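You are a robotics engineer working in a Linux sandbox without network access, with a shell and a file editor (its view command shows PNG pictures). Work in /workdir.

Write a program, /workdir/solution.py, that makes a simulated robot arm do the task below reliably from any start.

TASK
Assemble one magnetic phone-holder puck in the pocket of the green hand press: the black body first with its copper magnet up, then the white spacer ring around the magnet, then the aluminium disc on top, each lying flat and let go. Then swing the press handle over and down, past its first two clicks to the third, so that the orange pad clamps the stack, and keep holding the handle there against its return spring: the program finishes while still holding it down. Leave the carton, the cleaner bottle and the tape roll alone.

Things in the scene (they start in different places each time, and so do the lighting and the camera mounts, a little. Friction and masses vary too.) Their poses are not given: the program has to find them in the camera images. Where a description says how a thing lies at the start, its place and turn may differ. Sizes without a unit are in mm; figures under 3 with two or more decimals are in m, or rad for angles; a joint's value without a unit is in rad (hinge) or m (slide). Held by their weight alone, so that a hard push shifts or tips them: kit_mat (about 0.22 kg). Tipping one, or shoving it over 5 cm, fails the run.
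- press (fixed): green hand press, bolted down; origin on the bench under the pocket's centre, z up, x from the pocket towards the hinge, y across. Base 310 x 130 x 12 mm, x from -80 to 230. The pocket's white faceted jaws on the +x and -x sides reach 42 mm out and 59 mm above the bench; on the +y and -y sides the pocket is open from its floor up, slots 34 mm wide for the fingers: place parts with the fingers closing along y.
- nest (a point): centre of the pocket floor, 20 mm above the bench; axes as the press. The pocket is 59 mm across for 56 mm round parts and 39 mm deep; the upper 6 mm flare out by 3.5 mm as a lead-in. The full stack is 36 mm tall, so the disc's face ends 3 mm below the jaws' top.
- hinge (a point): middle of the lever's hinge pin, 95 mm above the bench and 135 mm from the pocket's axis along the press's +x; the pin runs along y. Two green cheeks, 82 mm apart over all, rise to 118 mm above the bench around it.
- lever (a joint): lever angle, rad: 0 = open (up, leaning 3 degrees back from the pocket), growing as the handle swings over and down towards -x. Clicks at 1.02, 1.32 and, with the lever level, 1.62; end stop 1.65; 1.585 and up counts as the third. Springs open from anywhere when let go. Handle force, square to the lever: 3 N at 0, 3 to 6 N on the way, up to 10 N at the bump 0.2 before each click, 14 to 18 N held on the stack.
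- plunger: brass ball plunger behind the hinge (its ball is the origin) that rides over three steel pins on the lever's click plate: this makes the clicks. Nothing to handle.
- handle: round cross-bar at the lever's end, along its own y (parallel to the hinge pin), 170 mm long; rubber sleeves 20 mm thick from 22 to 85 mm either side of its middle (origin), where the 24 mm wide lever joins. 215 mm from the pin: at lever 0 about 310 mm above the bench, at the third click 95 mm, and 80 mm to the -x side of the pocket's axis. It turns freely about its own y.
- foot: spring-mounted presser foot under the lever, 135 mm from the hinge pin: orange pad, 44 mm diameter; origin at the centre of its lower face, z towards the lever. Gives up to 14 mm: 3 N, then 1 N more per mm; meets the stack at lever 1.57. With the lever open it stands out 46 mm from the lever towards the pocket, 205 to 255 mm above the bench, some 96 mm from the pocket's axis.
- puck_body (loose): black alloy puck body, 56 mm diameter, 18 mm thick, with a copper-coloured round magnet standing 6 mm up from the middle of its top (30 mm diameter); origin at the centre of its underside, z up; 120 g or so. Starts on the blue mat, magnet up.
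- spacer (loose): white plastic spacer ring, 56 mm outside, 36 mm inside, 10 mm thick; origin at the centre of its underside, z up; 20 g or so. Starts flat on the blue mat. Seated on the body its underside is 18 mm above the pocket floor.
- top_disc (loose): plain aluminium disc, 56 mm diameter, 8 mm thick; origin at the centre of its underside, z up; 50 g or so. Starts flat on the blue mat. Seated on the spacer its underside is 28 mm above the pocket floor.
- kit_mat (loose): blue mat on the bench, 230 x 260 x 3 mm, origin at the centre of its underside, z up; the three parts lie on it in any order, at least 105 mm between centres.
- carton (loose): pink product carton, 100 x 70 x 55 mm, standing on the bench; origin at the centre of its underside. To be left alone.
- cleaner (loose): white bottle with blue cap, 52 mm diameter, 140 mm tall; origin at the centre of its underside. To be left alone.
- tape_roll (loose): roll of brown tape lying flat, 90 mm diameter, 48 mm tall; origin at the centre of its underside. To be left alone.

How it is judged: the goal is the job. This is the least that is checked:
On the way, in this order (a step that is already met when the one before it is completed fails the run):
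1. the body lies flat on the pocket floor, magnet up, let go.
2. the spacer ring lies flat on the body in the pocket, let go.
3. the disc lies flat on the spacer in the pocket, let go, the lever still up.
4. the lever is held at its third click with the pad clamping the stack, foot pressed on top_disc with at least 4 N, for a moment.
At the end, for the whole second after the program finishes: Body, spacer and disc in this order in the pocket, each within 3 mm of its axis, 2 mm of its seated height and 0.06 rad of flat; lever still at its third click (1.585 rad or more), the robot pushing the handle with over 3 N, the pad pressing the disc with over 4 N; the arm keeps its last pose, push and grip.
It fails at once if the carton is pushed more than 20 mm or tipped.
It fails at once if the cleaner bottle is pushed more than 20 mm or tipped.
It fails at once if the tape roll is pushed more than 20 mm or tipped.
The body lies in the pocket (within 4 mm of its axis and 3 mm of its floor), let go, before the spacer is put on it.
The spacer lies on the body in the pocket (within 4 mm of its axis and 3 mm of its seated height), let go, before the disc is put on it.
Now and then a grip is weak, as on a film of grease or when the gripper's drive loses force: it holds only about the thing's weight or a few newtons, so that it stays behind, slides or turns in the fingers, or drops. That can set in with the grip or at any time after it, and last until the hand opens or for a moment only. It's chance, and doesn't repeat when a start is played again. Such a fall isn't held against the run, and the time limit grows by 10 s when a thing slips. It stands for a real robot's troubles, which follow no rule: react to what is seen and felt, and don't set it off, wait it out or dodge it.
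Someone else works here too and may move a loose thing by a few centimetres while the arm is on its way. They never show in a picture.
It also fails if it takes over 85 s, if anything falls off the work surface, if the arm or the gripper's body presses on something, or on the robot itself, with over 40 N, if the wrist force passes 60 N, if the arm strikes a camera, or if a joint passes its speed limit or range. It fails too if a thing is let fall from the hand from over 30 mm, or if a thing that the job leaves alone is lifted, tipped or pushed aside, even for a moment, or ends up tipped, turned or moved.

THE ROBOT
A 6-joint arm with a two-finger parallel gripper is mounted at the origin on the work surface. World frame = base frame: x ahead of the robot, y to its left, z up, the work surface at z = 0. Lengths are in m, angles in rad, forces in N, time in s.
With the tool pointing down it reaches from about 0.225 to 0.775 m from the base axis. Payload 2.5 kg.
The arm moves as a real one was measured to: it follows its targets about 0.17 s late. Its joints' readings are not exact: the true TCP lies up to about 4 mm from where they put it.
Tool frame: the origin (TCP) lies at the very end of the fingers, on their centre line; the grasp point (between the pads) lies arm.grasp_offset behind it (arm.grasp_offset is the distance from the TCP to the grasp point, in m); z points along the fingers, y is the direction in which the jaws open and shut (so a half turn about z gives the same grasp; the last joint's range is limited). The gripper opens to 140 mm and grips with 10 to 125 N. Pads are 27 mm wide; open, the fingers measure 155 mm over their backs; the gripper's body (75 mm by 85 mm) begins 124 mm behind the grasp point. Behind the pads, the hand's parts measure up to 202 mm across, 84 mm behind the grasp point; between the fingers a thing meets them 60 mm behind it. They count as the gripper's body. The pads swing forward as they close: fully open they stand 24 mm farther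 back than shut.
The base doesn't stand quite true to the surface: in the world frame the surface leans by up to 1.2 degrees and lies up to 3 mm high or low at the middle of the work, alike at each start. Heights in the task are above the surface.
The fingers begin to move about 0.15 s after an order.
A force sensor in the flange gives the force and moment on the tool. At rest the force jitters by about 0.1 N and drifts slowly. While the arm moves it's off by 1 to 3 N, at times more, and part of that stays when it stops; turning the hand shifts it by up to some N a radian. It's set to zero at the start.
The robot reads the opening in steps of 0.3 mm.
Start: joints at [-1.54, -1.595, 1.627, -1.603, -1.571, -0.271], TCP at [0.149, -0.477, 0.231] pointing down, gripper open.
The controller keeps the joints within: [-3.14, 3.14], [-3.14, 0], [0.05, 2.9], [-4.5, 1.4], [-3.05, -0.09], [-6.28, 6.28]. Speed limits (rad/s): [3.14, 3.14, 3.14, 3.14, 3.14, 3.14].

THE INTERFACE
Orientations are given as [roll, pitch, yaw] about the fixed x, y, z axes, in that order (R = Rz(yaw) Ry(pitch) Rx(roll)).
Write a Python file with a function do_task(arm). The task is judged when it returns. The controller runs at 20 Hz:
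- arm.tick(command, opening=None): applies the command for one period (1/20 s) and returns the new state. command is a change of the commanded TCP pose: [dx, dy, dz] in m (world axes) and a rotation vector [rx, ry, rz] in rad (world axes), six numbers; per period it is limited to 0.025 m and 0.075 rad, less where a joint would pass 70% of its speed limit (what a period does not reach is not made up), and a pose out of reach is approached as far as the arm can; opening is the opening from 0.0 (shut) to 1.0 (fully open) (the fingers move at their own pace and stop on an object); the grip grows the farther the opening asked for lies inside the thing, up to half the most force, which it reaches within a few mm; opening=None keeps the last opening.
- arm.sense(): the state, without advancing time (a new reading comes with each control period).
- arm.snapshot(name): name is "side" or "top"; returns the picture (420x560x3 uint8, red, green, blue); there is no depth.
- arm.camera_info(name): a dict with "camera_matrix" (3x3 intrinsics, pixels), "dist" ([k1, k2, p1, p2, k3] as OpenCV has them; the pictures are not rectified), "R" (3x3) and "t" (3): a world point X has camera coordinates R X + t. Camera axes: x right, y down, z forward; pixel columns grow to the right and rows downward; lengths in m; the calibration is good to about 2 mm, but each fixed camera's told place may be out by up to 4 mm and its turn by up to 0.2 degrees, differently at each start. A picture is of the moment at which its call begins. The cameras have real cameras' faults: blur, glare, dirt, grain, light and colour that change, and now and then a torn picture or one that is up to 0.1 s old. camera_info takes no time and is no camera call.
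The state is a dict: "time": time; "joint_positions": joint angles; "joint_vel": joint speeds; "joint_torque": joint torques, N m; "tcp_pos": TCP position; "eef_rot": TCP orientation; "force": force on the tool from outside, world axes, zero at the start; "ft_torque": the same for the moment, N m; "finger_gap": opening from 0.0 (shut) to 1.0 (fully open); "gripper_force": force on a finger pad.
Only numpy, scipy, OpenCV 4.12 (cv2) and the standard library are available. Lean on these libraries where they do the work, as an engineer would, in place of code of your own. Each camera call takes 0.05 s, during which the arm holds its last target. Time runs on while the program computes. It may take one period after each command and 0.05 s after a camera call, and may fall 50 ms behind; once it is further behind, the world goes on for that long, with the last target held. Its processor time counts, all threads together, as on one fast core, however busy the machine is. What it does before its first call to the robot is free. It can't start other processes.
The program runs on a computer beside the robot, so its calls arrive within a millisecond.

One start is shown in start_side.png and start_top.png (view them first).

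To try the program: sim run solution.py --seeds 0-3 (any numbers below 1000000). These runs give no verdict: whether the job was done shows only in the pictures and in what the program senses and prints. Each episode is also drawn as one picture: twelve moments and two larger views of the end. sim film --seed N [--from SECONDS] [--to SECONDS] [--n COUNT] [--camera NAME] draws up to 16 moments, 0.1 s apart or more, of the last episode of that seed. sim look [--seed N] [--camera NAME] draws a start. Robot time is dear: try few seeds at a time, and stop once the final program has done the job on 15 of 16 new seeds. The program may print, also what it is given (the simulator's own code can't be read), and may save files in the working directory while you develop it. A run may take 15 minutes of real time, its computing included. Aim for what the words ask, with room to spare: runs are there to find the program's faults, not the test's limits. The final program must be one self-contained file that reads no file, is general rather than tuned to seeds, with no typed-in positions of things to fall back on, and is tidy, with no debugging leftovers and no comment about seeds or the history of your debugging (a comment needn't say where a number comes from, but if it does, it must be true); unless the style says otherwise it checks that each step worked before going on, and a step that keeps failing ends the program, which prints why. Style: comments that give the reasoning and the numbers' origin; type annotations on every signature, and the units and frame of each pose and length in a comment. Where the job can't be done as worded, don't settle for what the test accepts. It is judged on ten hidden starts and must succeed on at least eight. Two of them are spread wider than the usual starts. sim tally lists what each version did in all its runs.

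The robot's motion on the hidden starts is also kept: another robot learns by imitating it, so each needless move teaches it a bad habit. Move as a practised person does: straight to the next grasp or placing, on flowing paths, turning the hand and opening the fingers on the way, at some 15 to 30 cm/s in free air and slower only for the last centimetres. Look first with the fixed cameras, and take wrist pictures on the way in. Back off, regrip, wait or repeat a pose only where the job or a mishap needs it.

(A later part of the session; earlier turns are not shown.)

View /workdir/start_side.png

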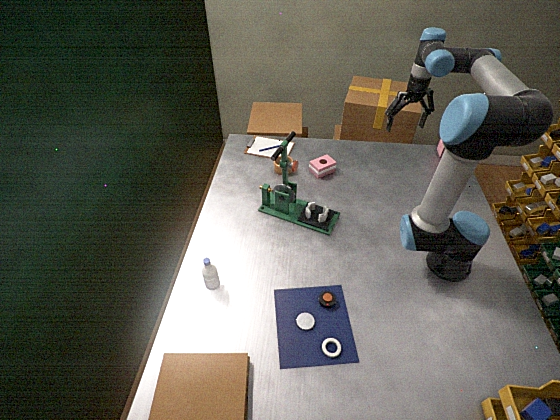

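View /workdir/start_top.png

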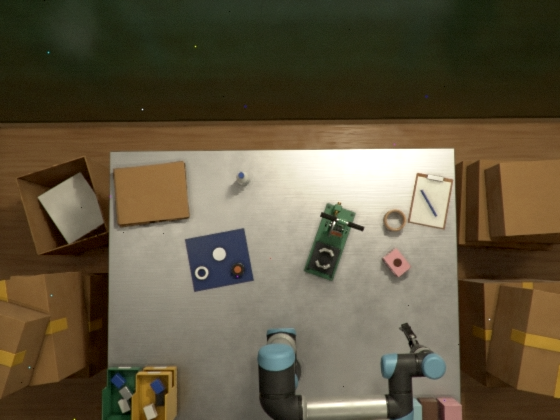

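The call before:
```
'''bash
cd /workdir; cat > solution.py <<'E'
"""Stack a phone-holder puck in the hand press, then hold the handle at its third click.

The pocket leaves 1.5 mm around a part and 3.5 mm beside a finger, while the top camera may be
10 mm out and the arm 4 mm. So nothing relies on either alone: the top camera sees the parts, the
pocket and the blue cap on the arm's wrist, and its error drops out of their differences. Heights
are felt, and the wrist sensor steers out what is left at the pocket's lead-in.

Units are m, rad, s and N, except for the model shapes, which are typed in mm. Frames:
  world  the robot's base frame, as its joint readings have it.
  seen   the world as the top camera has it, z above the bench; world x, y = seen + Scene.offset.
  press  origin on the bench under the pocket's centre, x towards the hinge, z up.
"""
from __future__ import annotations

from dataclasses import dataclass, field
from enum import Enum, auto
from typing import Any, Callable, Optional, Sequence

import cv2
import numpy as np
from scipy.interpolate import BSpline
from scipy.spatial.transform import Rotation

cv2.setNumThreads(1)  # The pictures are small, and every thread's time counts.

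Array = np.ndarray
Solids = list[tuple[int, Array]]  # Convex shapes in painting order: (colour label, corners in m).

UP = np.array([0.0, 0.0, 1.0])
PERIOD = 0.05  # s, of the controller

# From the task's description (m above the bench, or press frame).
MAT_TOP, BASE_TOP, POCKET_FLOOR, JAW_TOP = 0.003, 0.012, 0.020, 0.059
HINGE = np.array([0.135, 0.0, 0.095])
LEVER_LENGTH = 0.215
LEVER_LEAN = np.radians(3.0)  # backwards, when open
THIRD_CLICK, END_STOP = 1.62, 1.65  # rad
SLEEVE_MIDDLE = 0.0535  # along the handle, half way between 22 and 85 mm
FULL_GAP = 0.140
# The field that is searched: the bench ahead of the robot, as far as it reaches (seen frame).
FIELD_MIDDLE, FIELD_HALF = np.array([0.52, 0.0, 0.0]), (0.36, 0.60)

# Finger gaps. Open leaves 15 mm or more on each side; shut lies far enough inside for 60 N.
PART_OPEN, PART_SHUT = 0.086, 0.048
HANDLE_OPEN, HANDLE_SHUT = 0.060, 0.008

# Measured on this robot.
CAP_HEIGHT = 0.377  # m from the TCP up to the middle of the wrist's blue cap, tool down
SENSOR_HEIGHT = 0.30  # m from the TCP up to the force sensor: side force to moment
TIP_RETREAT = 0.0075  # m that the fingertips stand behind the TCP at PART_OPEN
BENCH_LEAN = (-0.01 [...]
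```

```text
0 0.26 [ 0.4266 -0.0628] -0.593 [-0.0011 -0.0033] 1 4290 [[0.0, 0.003], [0.0, 0.003], [0.0, 0.003]] [0.0, 0.0, 0.0]
1 0.23 [ 0.5041 -0.0832] -0.165 [ 0.0081 -0.0069] 1 4288 [[0.0, 0.003], [0.0, 0.003], [0.0, 0.003]] [0.0, 0.0, 0.0]
2 0.25 [ 0.4469 -0.2373] -0.554 [-0.0012  0.0004] 1 4283 [[0.0, 0.003], [0.0, 0.003], [0.0, 0.003]] [0.0, 0.0, 0.0]
3 0.25 [ 0.4207 -0.1082] -0.329 [0.0001 0.004 ] 1 4037 [[-0.175, 0.003], [0.0, 0.003], [-0.175, 0.003]] [0.0, 0.0, 0.0]
4 0.25 [ 0.4577 -0.1138] -0.559 [ 0.0035 -0.0049] 1 4303 [[0.611, 0.003], [0.611, 0.003], [0.0, 0.003]] [0.0, 0.0, 0.0]
5 0.24 [ 0.4635 -0.1748] -0.467 [ 0.0039 -0.0018] 1 4273 [[0.436, 0.003], [0.436, 0.003], [0.0, 0.003]] [0.0, 0.0, 0.0]
6 0.24 [ 0.4343 -0.1963] -0.423 [0.0036 0.0014] 1 4352 [[0.0, 0.003], [0.0, 0.003], [0.0, 0.003]] [0.0, 0.0, 0.0]
7 0.24 [0.5302 0.0417] -0.489 [-0.0035  0.0012] 1 4181 [[0.0, 0.003], [0.0, 0.003], [0.0, 0.003]] [0.0, 0.0, 0.0]
8 0.24 [0.5103 0.0215] -0.234 [0.0044 0.0048] 1 4384 [[0.0, 0.003], [0.0, 0.003], [0.0, 0.003]] [0.0, 0.0, 0.0]
9 0.24 [ 0.4575 -0.0772] -0.24 [-0.003  -0.0026] 1 4140 [[0.0, 0.003], [0.0, 0.003], [0.0, 0.003]] [0.0, 0.0, 0.0]
10 0.25 [ 0.495 -0.235] -0.517 [ 0.002  -0.0043] 1 4343 [[0.0, 0.003], [0.0, 0.003], [0.0, 0.003]] [0.0, 0.0, 0.0]
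11 0.26 [ 0.4549 -0.2099] -0.576 [0.0064 0.0009] 0 4189 [[0.0, 0.003], [-0.349, 0.003], [-0.524, 0.003]] [0.0, 0.0, 0.0]
12 0.24 [0.4978 0.0095] -0.515 [ 0.0013 -0.0038] 1 4240 [[0.175, 0.003], [0.0, 0.003], [0.175, 0.003]] [0.0, 0.0, 0.0]
13 0.24 [0.5552 0.0568] -0.486 [-0.0072 -0.0046] 1 4135 [[0.0, 0.003], [0.0, 0.003], [0.0, 0.003]] [0.0, 0.0, 0.0]
14 0.22 [ 0.4635 -0.2335] -0.207 [0.0015 0.0003] 1 4176 [[0.0, 0.003], [0.0, 0.003], [0.0, 0.003]] [0.0, 0.0, 0.0]
15 0.25 [ 0.465  -0.0853] -0.581 [ 0.0017 -0.0007] 1 4254 [[0.0, 0.003], [0.0, 0.003], [0.0, 0.003]] [0.0, 0.0, 0.0]
16 0.24 [ 0.4443 -0.201 ] -0.437 [0.0064 0.0057] 1 4280 [[-0.611, 0.003], [0.0, 0.003], [-0.611, 0.003]] [0.0, 0.0, 0.0]
17 0.24 [ 0.4327 -0.0588] -0.432 [ 0.007  -0.0052] 1 4160 [[0.0, 0.003], [0.0, 0.003], [0.0, 0.003]] [0.0, 0.0, 0.0]
18 0.26 [ 0.3986 -0.144 ] -0.562 [ 0.0012 -0.0044] 1 4263 [[0.0, 0.003], [0.0, 0.003], [0.0, 0.003]] [0.0, 0.0, 0.0]
19 0.23 [ 0.4259 -0.1454] -0.578 [-0.0056 -0.0002] 1 4142 [[0.175, 0.003], [0.0, 0.003], [0.175, 0.003]] [0.0, 0.0, 0.0]
0  b92:0 b47:0 s107:0 s55:0 s18:None d69:0 d25:0 0.007
in_pocket [0.77 0.73 0.74 0.75 0.8  0.82 0.81 0.79] [-0.18 -0.07 -0.08 -0.17 -0.2  -0.19 -0.06 -0.15]
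True
in_pocket [0.65 0.62 0.61 0.6  0.64 0.66 0.69 0.69] [1.04 1.03 0.86 0.87 0.74 0.94 1.02 0.98]
True
1  b116:0 b65:0 b28:0 s101:0 s47:0 d80:0 d34:0 0.005
in_pocket [0.8  0.8  0.8  0.81 0.81 0.85 0.85 0.82] [-0.19 -0.14 -0.14 -0.14 -0.29 -0.21 -0.12 -0.19]
True
in_pocket [0.78 0.78 0.75 0.75 0.75 0.77 0.81 0.79] [0.83 1.   0.95 0.83 0.57 0.76 0.81 0.81]
True
4  b78:0 b35:0 s91:0 s41:0 d118:0 d64:0 d21:0 0.007
in_pocket [0.73 0.79 0.81 0.78 0.74 0.68 0.63 0.66] [-0.1  -0.09 -0.04 -0.12 -0.28 -0.14 -0.05 -0.05]
True
in_pocket [0.68 0.74 0.77 0.75 0.71 0.64 0.61 0.63] [1.08 0.99 0.91 0.94 0.92 1.06 1.11 1.06]
True
5  b665:None b111:0 b61:0 b24:None s69:0 s26:0 d73:0 d28:0 0.008
in_pocket [0.58 0.55 0.55 0.56 0.59 0.62 0.62 0.61] [-0.13 -0.07 -0.06 -0.05 -0.09 -0.12 -0.07 -0.09]
True
in_pocket [0.61 0.58 0.57 0.59 0.62 0.66 0.66 0.65] [0.94 0.99 1.11 1.02 0.95 1.18 1.33 1.14]
True
6  b88:0 b42:0 b13:0 s95:0 s45:0 d101:0 d49:0 d12:0 0.006
in_pocket [0.82 0.87 0.87 0.85 0.83 0.78 0.77 0.77] [-0.07 -0.06 -0.06 -0.18 -0.28 -0.12 -0.03  0.  ]
True
in_pocket [0.73 0.78 0.82 0.84 0.81 0.75 0.71 0.71] [1.06 1.06 1.19 1.   0.87 1.03 1.16 1.1 ]
True
7  b89:0 b43:0 b14:None s112:0 s59:0 s19:None d84:0 d35:0 0.005
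in_pocket [0.55 0.5  0.48 0.52 0.58 0.62 0.63 0.61] [-0.1  -0.05  0.05  0.03 -0.04  0.    0.02 -0.02]
True
in_pocket [0.53 0.49 0.48 0.51 0.57 0.6  0.61 0.58] [1.01 1.15 1.13 1.11 0.94 1.02 1.   1.04]
True
8  b119:0 b67:0 b27:0 s103:0 s50:0 s12:None d118:0 d64:0 d20:None 0.003
in_pocket [0.54 0.58 0.59 0.59 0.57 0.54 0.52 0.51] [-0.01 -0.03  0.03 -0.04 -0.07 -0.01  0.08  0.  ]
True
in_pocket [0.53 0.55 0.57 0.56 0.55 0.53 0.51 0.51] [0.94 0.99 1.01 1.04 0.97 1.04 1.08 1.02]
True
```

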